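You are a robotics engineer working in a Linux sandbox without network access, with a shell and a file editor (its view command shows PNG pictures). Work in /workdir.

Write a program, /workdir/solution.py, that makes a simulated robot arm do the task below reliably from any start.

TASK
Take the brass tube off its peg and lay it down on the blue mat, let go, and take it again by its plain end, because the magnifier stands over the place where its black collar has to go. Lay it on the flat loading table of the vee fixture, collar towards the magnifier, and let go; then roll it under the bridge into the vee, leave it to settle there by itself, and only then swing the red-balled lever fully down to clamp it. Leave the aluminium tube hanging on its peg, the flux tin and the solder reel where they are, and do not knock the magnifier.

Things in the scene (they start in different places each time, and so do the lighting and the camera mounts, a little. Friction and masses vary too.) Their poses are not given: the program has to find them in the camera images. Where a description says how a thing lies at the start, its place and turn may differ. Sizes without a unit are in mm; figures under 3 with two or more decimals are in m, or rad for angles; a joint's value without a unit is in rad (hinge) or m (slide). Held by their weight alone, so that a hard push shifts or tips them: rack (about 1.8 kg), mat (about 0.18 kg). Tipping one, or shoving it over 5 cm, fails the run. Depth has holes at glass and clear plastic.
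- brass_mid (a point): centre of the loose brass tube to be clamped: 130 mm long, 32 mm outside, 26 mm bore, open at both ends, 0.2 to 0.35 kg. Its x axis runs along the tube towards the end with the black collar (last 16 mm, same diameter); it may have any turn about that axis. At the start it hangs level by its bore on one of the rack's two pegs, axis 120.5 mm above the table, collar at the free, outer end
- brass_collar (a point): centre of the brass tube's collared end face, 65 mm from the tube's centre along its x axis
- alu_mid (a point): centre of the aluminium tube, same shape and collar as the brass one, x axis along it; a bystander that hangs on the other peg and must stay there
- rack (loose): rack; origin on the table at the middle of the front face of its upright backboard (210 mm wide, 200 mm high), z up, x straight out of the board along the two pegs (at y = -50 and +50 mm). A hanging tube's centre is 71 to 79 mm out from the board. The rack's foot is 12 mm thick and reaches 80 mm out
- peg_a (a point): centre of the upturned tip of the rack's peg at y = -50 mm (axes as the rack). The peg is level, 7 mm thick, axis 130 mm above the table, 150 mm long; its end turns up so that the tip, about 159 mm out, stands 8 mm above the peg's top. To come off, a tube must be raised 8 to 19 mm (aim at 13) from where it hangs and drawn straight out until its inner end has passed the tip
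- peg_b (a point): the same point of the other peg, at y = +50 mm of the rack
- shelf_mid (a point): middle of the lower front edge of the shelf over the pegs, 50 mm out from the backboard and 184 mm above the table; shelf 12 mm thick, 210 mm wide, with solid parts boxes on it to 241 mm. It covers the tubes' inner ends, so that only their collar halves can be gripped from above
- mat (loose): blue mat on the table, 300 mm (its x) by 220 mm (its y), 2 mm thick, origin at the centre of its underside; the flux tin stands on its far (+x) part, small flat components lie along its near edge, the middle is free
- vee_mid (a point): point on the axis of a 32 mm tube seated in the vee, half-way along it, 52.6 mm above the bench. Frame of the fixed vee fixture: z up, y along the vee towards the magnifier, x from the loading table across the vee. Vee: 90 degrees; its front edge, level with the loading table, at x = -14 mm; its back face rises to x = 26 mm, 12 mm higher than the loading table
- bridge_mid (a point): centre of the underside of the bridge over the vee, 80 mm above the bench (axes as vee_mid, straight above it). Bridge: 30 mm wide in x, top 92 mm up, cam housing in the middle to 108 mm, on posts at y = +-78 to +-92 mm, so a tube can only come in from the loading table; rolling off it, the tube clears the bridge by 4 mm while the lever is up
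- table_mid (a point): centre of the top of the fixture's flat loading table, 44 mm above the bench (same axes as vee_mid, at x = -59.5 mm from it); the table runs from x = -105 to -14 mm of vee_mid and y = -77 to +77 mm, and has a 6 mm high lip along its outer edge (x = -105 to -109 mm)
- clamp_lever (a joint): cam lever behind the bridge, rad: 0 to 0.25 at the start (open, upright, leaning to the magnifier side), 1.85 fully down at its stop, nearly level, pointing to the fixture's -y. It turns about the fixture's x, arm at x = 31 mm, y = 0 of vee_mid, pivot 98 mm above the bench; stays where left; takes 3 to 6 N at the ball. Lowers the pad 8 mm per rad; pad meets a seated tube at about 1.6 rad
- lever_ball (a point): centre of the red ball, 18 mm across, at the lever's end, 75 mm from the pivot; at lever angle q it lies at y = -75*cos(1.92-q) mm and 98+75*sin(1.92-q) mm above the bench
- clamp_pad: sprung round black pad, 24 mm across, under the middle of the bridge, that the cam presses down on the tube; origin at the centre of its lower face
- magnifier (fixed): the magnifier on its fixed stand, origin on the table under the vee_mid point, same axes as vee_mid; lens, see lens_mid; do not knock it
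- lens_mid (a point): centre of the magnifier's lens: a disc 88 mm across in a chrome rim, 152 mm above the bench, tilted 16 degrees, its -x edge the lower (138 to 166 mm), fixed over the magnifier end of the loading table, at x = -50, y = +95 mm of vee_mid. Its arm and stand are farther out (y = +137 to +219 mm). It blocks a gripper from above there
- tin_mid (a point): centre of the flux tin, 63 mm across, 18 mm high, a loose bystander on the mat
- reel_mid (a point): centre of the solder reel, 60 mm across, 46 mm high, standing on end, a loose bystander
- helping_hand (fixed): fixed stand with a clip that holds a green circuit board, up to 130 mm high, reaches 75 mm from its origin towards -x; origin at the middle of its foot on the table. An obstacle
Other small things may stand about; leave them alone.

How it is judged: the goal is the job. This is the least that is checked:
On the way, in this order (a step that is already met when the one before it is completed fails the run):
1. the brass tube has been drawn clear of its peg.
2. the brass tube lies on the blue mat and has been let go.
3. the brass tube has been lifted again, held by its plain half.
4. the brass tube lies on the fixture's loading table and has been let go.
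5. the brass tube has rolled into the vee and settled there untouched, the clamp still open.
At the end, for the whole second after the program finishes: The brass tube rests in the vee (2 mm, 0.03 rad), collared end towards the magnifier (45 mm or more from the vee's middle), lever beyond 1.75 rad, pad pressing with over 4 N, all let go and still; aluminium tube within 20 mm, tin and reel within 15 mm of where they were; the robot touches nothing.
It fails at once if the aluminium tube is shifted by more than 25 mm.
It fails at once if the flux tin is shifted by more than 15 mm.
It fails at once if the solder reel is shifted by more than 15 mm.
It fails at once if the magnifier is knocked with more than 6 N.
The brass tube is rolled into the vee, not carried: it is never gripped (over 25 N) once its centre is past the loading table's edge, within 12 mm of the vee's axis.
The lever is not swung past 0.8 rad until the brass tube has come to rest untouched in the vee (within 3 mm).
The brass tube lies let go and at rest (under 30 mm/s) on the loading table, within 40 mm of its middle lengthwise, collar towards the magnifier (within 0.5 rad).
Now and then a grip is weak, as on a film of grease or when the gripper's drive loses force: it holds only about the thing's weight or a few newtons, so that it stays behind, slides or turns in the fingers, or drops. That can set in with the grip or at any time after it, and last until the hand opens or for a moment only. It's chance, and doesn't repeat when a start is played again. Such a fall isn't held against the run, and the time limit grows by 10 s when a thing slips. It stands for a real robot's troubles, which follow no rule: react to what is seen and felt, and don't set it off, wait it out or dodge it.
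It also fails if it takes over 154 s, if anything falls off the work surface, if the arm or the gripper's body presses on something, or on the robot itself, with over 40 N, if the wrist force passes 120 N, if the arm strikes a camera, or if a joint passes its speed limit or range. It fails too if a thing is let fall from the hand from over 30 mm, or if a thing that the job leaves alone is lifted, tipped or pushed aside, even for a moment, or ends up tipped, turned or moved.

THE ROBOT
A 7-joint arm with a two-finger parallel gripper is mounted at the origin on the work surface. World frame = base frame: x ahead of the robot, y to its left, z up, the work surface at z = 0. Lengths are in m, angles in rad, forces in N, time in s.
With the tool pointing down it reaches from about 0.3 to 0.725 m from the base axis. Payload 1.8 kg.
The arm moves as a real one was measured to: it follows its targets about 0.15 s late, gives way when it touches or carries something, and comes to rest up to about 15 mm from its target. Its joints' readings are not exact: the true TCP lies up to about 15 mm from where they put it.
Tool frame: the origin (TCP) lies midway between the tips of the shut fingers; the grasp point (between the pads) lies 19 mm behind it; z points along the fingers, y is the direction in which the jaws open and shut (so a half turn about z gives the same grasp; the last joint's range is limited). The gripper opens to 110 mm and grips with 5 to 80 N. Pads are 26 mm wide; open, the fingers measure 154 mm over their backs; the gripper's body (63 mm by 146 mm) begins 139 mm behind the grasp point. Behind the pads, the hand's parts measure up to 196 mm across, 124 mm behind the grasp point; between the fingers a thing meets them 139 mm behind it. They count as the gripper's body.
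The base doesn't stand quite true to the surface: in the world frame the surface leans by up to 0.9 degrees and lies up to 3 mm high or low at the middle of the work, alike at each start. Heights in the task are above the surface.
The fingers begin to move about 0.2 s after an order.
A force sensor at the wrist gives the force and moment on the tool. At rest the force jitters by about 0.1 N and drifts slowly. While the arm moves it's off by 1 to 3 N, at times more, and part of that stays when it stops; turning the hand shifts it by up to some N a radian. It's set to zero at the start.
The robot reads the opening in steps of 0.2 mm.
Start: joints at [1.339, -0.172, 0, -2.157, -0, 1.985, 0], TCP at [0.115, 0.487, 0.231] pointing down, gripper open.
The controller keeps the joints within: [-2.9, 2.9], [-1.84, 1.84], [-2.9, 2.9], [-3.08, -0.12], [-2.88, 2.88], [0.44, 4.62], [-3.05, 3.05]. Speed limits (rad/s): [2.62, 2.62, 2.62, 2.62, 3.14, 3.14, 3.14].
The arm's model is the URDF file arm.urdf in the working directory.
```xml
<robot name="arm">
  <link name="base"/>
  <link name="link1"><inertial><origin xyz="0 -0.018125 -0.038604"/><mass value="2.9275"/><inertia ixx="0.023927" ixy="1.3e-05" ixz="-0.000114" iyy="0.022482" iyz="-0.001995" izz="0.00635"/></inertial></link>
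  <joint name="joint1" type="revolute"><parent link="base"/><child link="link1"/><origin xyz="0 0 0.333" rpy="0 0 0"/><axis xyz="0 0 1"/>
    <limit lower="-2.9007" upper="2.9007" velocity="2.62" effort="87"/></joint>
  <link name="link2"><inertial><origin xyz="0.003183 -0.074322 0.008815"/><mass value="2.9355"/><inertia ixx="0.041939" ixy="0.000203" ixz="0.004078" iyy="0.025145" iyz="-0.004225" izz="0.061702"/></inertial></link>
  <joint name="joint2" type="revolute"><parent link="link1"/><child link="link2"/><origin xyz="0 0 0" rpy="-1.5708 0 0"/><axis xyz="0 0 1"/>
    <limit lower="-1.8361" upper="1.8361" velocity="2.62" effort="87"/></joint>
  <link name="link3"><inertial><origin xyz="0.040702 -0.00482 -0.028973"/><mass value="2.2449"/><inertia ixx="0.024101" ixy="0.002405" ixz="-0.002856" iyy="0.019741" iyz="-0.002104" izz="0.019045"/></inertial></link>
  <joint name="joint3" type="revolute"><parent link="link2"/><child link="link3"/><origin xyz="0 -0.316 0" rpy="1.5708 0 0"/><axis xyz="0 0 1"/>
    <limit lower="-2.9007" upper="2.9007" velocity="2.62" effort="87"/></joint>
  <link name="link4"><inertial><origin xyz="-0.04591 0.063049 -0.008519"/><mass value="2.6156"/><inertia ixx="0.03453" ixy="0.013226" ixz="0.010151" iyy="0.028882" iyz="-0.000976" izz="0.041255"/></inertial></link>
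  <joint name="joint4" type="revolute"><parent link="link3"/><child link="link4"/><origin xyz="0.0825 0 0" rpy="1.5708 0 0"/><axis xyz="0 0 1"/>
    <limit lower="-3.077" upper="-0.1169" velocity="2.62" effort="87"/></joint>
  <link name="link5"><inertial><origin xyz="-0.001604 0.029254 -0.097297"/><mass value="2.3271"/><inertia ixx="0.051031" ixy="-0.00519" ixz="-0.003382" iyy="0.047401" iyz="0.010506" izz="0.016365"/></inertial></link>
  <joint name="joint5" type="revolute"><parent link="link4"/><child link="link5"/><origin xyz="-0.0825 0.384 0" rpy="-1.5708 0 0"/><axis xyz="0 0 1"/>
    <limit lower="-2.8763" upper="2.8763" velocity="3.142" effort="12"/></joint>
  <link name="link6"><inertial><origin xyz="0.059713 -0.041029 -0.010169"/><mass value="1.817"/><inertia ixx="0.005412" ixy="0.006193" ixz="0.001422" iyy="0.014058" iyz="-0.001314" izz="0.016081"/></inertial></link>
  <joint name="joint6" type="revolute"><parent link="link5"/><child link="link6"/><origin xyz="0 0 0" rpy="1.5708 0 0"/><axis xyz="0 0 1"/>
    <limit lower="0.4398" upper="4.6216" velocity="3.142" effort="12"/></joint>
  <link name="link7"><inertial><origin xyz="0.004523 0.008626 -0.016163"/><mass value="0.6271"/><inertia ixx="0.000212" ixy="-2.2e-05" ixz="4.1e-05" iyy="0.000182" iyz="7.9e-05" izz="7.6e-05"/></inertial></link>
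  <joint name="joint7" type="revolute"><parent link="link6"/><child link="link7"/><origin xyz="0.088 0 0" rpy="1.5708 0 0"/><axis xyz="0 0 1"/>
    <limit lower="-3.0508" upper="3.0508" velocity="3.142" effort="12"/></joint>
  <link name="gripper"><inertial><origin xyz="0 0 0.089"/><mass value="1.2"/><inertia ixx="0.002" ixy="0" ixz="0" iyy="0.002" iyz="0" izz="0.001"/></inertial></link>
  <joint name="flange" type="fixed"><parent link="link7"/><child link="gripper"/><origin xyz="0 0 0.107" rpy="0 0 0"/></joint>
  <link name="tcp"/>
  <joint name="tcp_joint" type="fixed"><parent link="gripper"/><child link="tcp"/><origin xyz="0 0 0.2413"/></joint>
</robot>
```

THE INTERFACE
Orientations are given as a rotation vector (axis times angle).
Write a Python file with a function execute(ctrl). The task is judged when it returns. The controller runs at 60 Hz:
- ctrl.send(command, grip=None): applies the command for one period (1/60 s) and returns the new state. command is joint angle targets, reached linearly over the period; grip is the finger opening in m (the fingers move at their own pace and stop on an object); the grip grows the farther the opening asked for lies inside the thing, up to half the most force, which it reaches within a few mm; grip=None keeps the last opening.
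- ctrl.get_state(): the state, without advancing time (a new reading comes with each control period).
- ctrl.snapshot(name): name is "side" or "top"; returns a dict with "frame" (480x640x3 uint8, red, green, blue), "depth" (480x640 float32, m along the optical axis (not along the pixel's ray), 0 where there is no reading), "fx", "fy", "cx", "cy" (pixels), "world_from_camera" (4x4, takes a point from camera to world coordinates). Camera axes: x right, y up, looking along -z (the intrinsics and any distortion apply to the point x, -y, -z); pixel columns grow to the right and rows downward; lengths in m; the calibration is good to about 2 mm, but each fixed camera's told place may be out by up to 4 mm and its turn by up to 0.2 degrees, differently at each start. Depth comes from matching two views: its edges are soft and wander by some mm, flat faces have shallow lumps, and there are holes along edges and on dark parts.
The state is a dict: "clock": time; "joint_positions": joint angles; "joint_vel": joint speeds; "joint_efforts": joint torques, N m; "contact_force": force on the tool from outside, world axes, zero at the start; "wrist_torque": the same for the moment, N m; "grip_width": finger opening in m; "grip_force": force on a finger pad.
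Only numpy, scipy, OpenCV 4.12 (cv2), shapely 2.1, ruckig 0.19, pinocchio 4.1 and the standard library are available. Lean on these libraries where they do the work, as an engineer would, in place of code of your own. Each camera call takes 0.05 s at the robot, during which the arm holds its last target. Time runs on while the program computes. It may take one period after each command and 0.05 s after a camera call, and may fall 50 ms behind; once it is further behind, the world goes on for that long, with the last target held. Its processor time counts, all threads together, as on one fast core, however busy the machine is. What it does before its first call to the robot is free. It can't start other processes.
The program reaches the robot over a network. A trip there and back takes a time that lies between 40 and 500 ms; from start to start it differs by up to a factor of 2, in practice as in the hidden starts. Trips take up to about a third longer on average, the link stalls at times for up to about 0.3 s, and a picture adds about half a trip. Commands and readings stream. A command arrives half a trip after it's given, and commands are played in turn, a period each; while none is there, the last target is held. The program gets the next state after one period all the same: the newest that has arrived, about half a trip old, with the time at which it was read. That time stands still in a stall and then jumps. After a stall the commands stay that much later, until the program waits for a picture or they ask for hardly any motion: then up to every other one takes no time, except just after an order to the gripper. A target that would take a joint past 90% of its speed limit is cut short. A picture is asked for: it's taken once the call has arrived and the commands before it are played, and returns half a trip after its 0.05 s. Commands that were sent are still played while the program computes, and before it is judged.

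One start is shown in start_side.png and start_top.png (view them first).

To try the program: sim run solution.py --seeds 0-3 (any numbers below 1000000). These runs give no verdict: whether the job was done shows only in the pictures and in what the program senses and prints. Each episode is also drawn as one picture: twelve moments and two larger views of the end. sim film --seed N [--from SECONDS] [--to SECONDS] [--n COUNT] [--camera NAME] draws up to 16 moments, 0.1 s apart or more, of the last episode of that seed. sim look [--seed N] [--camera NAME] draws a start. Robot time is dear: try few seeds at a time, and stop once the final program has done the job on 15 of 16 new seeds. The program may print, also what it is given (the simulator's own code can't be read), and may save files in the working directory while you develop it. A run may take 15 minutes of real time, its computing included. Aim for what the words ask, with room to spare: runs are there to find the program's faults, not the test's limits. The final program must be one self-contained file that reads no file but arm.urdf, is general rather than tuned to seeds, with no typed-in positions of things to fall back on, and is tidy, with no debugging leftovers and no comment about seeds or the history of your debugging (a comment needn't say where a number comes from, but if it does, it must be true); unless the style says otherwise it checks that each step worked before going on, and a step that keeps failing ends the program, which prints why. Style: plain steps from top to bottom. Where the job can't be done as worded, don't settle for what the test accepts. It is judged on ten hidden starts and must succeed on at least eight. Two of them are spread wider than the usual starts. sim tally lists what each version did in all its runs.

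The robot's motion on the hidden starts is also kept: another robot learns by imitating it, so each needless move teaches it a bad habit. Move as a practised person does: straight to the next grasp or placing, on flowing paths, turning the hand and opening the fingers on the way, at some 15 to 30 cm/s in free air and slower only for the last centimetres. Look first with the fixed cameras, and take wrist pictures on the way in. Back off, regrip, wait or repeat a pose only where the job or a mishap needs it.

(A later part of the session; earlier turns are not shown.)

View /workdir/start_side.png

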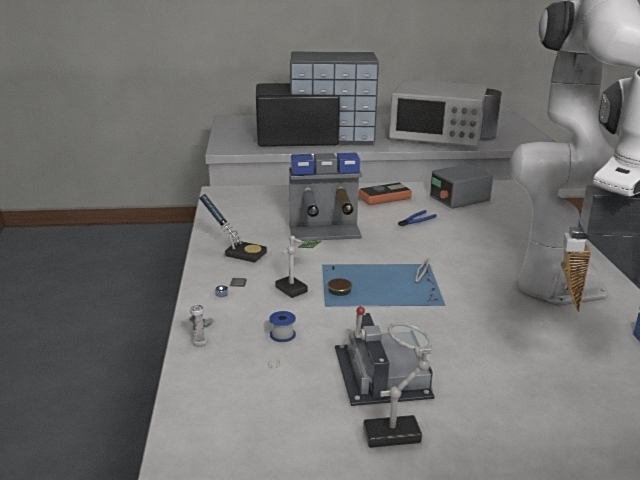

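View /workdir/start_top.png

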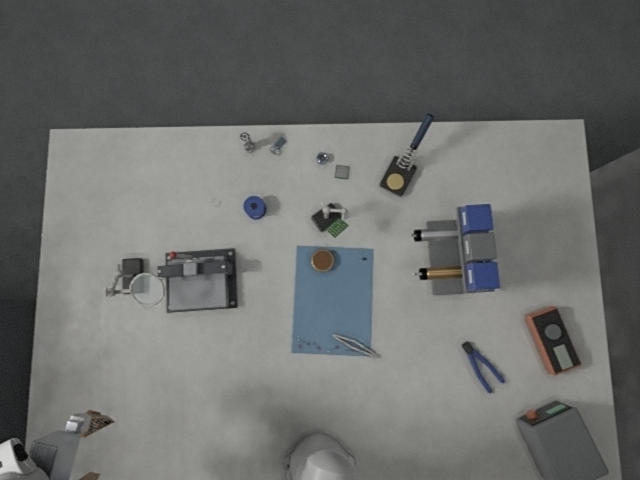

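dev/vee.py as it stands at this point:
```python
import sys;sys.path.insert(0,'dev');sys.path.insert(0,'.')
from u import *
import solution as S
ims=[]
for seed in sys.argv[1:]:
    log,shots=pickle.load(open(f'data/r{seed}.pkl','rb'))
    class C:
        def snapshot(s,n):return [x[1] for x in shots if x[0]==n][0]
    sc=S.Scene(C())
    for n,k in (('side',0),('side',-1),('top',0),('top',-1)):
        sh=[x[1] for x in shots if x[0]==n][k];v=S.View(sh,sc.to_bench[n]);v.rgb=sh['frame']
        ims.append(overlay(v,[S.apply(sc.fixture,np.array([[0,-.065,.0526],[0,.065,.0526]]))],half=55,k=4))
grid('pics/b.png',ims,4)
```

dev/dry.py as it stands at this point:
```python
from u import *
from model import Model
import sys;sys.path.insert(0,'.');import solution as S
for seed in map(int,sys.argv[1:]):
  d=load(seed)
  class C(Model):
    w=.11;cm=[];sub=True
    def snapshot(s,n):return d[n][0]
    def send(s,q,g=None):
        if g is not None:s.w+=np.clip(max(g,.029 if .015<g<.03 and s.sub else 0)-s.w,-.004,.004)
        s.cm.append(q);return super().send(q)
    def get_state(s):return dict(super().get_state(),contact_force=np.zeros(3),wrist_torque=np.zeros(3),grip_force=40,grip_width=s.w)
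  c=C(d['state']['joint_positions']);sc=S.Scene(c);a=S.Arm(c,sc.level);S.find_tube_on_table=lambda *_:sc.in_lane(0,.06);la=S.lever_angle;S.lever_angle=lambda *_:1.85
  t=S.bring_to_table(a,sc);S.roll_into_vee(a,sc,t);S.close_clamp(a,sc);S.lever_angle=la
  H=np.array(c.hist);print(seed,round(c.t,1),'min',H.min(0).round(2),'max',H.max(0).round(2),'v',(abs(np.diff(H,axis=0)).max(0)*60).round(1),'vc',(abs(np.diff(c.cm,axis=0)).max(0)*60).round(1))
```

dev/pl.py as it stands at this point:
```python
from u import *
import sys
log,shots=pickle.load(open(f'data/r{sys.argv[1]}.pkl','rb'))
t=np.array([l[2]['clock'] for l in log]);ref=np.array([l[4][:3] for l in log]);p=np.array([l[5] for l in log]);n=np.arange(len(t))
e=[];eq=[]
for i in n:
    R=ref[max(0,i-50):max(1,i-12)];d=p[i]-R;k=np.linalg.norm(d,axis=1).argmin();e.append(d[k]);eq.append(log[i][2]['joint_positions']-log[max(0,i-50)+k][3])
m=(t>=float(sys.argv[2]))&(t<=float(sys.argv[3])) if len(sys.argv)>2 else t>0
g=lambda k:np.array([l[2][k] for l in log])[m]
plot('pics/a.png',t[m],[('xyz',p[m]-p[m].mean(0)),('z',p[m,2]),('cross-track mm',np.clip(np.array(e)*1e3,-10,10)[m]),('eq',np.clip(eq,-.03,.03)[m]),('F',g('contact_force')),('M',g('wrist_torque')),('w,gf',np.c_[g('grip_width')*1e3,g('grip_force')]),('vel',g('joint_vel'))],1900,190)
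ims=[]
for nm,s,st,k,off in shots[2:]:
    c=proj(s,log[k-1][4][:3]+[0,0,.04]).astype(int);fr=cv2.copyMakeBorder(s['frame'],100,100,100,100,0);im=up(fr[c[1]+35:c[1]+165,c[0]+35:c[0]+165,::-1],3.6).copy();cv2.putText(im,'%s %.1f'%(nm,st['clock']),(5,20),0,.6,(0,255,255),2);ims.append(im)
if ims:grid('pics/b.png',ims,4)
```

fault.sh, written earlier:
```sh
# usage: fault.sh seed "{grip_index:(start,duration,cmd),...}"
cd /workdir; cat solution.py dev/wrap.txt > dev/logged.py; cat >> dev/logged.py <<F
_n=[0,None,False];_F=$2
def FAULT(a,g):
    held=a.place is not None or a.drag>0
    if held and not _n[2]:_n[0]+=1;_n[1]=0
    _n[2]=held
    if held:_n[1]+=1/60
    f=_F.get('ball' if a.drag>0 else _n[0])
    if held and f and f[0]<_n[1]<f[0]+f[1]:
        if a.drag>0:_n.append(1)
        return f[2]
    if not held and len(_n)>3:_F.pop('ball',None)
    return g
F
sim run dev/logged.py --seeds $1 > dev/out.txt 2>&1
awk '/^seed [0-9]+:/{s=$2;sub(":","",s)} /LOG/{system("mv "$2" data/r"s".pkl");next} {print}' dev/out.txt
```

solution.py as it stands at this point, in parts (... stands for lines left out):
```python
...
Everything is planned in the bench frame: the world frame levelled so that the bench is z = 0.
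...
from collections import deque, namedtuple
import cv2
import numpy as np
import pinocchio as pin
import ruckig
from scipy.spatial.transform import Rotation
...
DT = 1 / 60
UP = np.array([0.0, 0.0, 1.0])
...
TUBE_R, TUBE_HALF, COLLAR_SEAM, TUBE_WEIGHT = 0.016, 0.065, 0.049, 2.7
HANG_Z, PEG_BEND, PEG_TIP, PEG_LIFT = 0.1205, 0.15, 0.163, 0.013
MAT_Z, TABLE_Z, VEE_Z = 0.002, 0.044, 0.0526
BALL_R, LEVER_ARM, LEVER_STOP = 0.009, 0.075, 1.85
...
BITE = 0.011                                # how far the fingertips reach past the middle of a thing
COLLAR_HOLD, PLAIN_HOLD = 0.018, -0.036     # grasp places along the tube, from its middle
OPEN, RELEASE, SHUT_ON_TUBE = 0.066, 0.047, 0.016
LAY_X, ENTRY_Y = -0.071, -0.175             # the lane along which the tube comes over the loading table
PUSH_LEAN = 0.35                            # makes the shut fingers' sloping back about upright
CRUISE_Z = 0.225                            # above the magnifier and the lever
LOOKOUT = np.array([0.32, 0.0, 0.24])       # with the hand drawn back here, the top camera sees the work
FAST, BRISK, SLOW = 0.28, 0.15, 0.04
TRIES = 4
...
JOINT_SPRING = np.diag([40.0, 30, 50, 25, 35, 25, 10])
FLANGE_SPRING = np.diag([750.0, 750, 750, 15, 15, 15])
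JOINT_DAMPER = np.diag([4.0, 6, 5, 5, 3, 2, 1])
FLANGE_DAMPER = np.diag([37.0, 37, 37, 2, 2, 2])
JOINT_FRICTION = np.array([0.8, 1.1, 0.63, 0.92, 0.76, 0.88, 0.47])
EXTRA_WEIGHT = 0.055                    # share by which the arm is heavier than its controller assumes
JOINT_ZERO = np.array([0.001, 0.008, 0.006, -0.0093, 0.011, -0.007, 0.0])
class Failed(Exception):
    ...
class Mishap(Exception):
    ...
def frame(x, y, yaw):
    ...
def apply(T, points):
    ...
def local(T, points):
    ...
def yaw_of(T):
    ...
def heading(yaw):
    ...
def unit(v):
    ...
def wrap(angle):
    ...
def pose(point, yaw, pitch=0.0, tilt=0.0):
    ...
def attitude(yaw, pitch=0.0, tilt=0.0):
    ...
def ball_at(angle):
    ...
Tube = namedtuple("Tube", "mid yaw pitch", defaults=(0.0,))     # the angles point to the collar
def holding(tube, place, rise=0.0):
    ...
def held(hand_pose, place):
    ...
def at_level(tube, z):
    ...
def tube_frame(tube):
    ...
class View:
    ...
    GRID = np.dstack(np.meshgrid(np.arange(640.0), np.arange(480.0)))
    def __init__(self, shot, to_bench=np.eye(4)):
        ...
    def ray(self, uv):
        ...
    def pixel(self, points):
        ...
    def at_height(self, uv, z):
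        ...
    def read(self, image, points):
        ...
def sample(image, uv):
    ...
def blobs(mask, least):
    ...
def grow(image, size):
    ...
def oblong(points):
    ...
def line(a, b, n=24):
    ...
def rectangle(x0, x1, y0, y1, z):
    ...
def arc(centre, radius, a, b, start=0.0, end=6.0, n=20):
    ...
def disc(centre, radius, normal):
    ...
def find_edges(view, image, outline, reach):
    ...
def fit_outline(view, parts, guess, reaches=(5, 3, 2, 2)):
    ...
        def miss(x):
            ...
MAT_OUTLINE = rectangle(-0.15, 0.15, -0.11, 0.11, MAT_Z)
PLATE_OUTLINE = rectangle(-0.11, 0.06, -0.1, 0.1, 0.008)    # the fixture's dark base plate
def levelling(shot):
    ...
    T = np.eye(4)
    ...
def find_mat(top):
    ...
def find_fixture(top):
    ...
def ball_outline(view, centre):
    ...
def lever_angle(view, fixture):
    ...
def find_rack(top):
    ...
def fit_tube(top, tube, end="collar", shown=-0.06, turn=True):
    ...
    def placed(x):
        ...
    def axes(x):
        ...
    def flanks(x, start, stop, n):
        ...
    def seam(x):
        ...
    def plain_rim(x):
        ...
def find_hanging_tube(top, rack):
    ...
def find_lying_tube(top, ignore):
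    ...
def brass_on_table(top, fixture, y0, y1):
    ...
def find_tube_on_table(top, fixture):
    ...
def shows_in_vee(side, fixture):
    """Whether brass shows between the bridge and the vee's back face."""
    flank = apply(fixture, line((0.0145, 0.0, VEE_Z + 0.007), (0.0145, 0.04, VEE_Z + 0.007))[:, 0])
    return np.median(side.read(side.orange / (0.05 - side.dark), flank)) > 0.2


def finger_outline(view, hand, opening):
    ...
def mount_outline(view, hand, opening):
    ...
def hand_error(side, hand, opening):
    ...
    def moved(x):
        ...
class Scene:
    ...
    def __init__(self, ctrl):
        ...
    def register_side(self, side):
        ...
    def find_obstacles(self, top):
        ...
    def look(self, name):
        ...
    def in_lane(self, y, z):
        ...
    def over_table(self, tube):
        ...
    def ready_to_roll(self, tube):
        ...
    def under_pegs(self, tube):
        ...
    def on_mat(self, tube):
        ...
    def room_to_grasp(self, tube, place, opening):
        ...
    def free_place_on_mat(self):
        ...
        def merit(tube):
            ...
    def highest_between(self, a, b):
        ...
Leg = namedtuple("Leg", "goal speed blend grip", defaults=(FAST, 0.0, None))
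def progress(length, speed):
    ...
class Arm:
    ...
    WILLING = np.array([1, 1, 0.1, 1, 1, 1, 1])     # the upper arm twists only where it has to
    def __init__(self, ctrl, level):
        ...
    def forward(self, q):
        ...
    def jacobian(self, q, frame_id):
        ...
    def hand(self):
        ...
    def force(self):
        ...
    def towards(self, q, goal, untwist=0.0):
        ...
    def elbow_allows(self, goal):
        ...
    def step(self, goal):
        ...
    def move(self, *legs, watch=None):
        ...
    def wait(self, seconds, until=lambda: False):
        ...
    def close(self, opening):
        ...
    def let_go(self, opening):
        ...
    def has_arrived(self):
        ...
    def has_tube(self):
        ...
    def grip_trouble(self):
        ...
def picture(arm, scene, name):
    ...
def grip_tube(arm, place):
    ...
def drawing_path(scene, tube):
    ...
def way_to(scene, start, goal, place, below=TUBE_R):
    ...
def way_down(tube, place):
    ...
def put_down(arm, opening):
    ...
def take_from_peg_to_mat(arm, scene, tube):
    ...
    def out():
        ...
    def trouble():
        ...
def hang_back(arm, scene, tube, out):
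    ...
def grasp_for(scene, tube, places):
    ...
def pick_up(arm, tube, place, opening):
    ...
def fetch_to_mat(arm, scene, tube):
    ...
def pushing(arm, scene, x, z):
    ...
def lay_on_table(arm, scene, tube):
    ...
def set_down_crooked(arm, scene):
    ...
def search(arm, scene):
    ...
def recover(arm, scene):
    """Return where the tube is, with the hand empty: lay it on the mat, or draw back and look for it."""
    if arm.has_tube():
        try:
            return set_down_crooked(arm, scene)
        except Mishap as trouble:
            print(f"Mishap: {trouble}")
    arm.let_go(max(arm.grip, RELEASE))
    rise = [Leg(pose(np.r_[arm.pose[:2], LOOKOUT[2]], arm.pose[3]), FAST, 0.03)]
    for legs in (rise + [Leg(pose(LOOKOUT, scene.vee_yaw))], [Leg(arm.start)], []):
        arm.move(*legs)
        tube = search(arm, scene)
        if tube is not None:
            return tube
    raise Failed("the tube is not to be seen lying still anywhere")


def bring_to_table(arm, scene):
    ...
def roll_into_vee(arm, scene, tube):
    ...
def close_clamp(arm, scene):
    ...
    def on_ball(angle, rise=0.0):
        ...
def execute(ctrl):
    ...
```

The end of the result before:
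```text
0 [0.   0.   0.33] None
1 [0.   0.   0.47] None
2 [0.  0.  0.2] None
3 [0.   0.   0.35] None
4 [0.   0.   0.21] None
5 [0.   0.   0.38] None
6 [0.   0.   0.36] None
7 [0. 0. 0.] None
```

```bash
cd /workdir && python - <<'E'
s=open('solution.py').read()
def rep(a,b):
    global s
    assert s.count(a)==1,(s.count(a),a);s=s.replace(a,b)
rep("""    rise = [Leg(pose(np.r_[arm.pose[:2], LOOKOUT[2]], arm.pose[3]), FAST, 0.03)]
    for legs in (rise + [Leg(pose(LOOKOUT, scene.vee_yaw))], [Leg(arm.start)], []):
        arm.move(*legs)
""","""    for lookout in (pose(LOOKOUT, scene.vee_yaw), arm.start):
        arm.move(Leg(pose(np.r_[arm.pose[:2], LOOKOUT[2]], arm.pose[3]), FAST, 0.03), Leg(lookout))
""")
rep("flank)) > 0.2","flank)) > 0.1")
open('solution.py','w').write(s)
E
python dev/vee.py 7 2 0 5; python dev/dry.py 1; sh dev/fault.sh 5 "{1:(1.7,0.6,0.034)}"; sim tally | tail -2
```

View /workdir/pics/b.png

```text
1 27.4 min [-0.63 -0.84 -0.11 -2.94 -0.16  1.85 -2.41] max [ 1.34  0.34  0.03 -1.89  0.    3.05 -0.  ] v [0.9 0.7 0.1 1.  0.3 0.9 1. ] vc [0.9 0.8 0.3 1.  0.6 1.  1. ]
seed 5: ran (52.33 s, 0.33 s of it while the program computed)
  peaks (forces smoothed over 0.04 s; joint_speed as a share of its limit): {'wrist_N': 12.64, 'joint_speed': 0.43}
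  printed:
    7.0 hand_error [-1.1  0.1 -2.9] | trk [-1.4  0.9  0.7] F [ 0.3  0.1 -0.1] w 66.0 0
    9.0 close  | trk [-0.8  0.7  0.8] F [ 0.1 -0.1  0.3] w 29.1 40
    Mishap: the tube slips in the fingers
    Mishap: the tube has left the fingers
    15.4 let_go z 9.3 | trk [-1.   2.5 -4.3] F [-0.2 -0.2 -0. ] w 16.1 0
    18.9 recover (array([ 0.5469, -0.2658,  0.1205]), np.float64(1.49)) | trk [-1.5  1.   0.7] F [0.  0.1 0.6] w 47.0 0
    22.2 hand_error [ 0.6 -0.1  0.6] | trk [-1.3  0.4  0.4] F [1.  0.6 0.6] w 66.0 0
    24.2 close  | trk [-0.6  0.4  0.1] F [ 0.2 -0.2 -0.2] w 27.7 40
    Mishap: the tube slips in the fingers
    28.3 let_go z 17.0 | trk [0.7 0.3 1.1] F [-1.8 -0.5 12.6] w 23.4 45
    28.3 recover (array([ 0.532, -0.136,  0.018]), np.float64(1.65)) | trk [0.7 0.3 1.1] F [-1.8 -0.5 12.6] w 23.4 45
    30.7 close  | trk [-0.7  0.1  0.2] F [-0.  -0.1  0.6] w 27.7 40
    35.1 let_go z 48.8 | trk [-0.3  1.7 -0.1] F [-0.4 -0.3  1.7] w 27.7 40
    37.8 brass_on_table 462 | trk [-0.   0.6 -0.2] F [-0.4 -0.2 -0.2] w 0.5 0
    37.8 find_tube_on_table (array([-68.6,  -5.6,  60. ]), np.float64(-0.018), 'lean -0.35') | trk [-0.   0.6 -0.2] F [-0.4 -0.2 -0.2] w 0.5 0
    42.4 brass_on_table 0 | trk [ 0.1  0.7 -0. ] F [-0.7 -0.3  0.3] w 0.5 0
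    45.5 close  | trk [-1.2  0.9  0.3] F [-4.7 -1.8  4.8] w 9.1 40
    50.6 lever_angle 1.865 | trk [-2.3  5.6  0.6] F [-0.1  0.1 -0.3] w 28.0 0
    Done: the brass tube is clamped in the vee.
seed 5 drawn, picture: /workdir/pics/film_29_5.png
1 run
version 11, dev/logged.py: 1 runs, on seeds 5; peak wrist force 13 N, highest fall 2 mm, largest shift of a thing to be left alone 0 mm
The program as it stands hasn't run.
```

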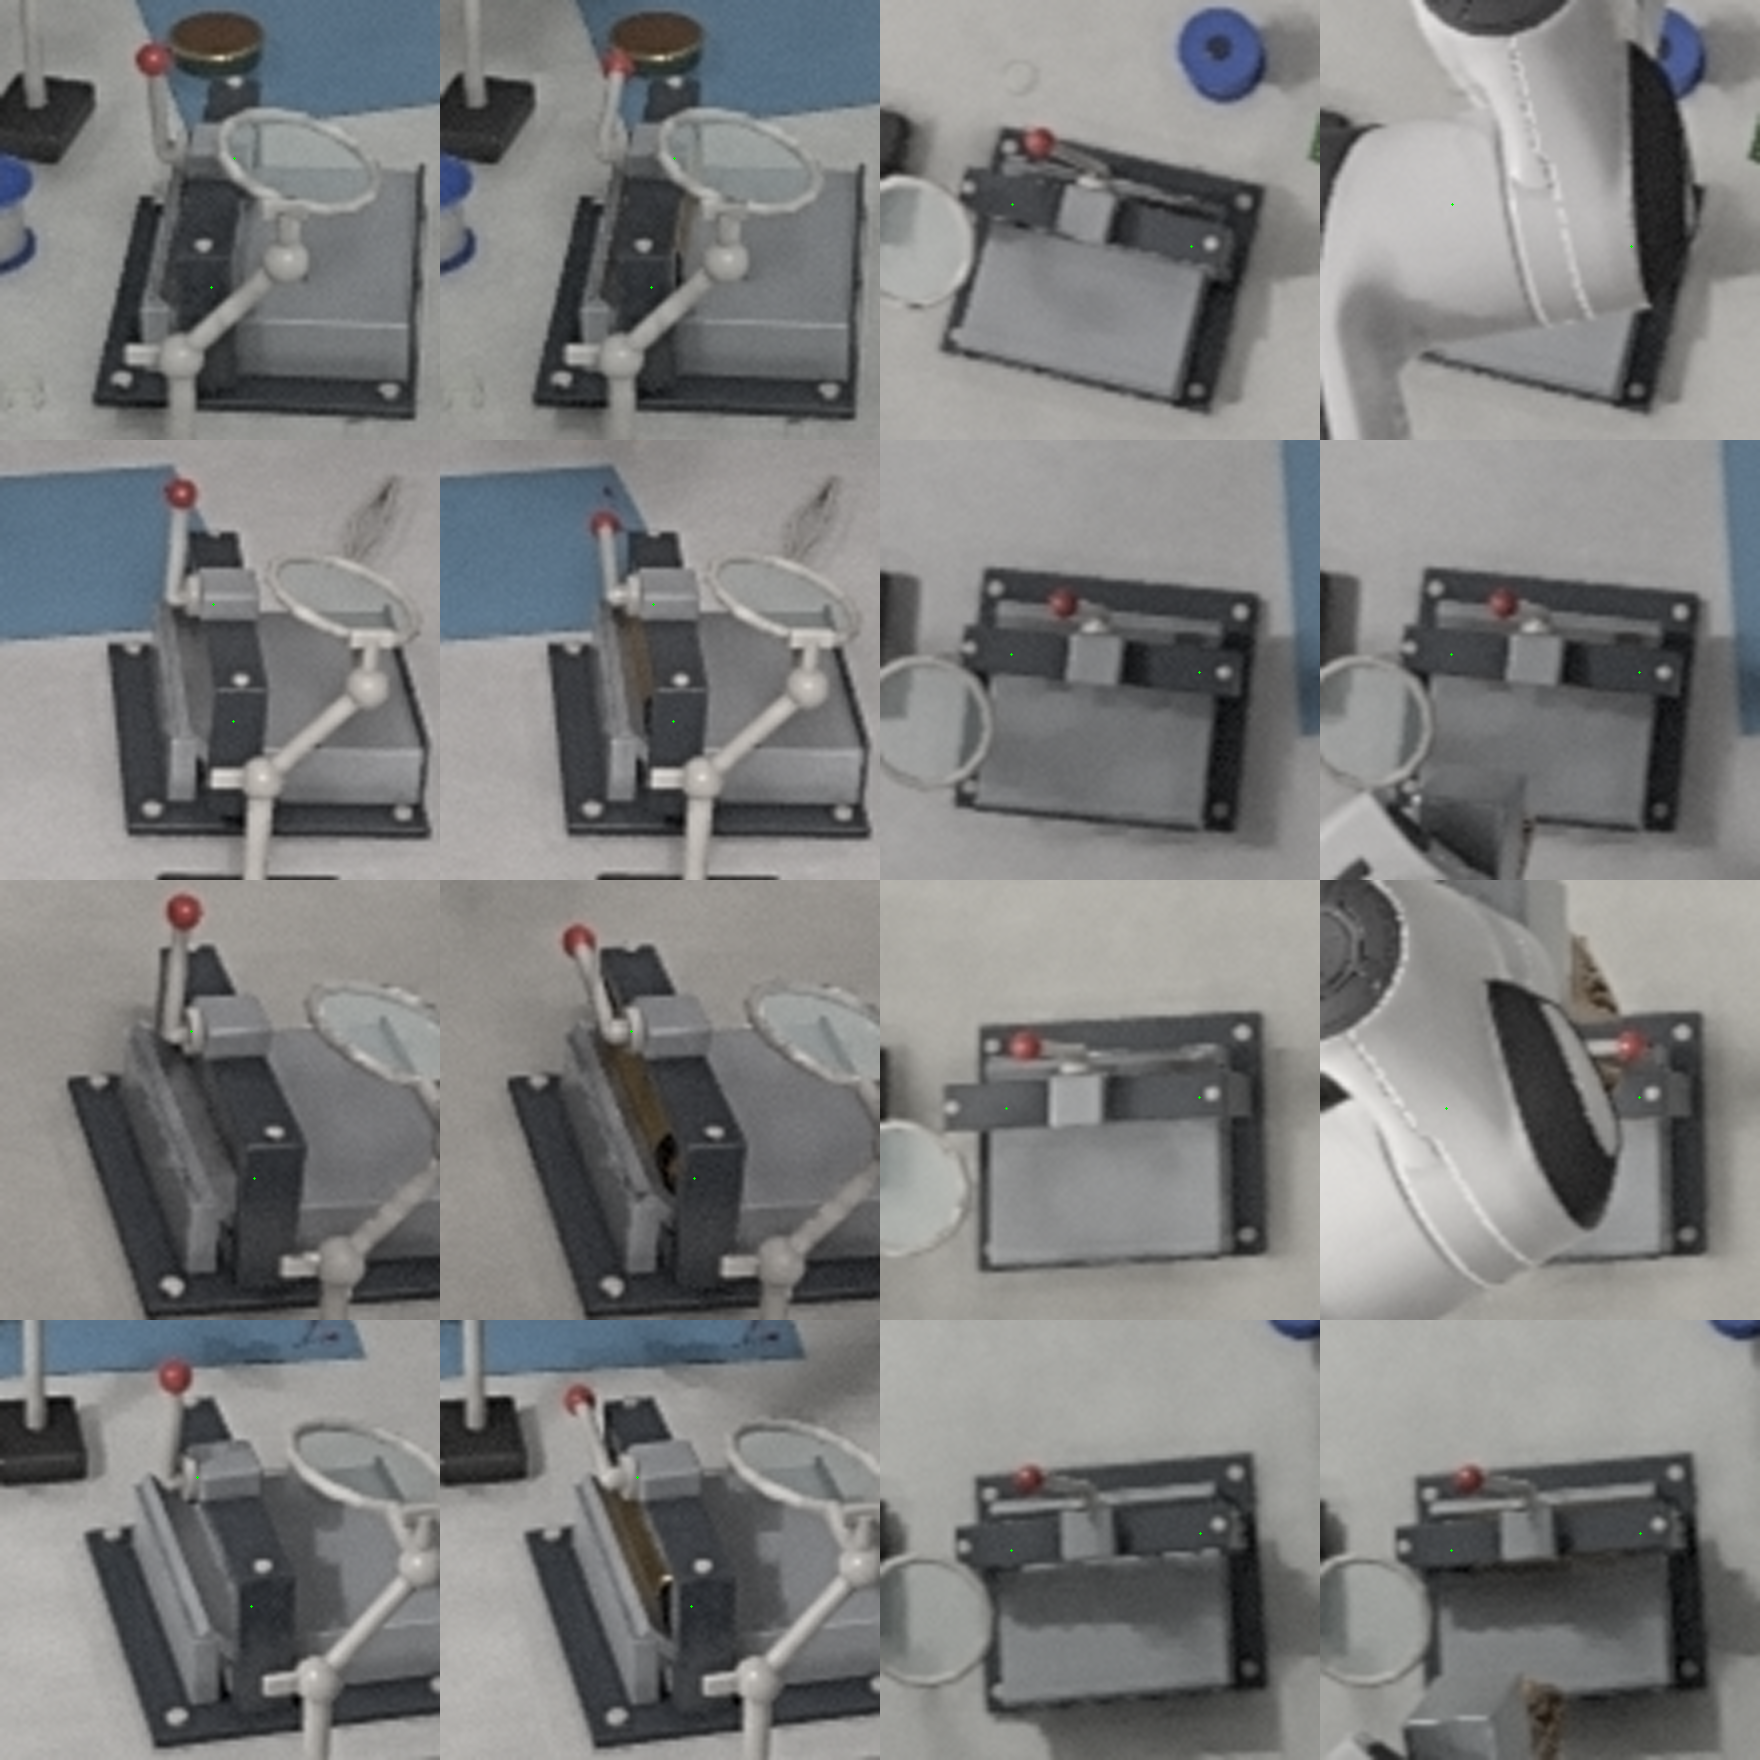

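```bash
cd /workdir && sim film --seed 5 --from 23.5 --to 31 --n 16 --camera side; python dev/pl.py 5 8 32
```

View /workdir/pics/a.png

View /workdir/pics/part_4_5.png

```text
picture: /workdir/pics/part_4_5.png
```

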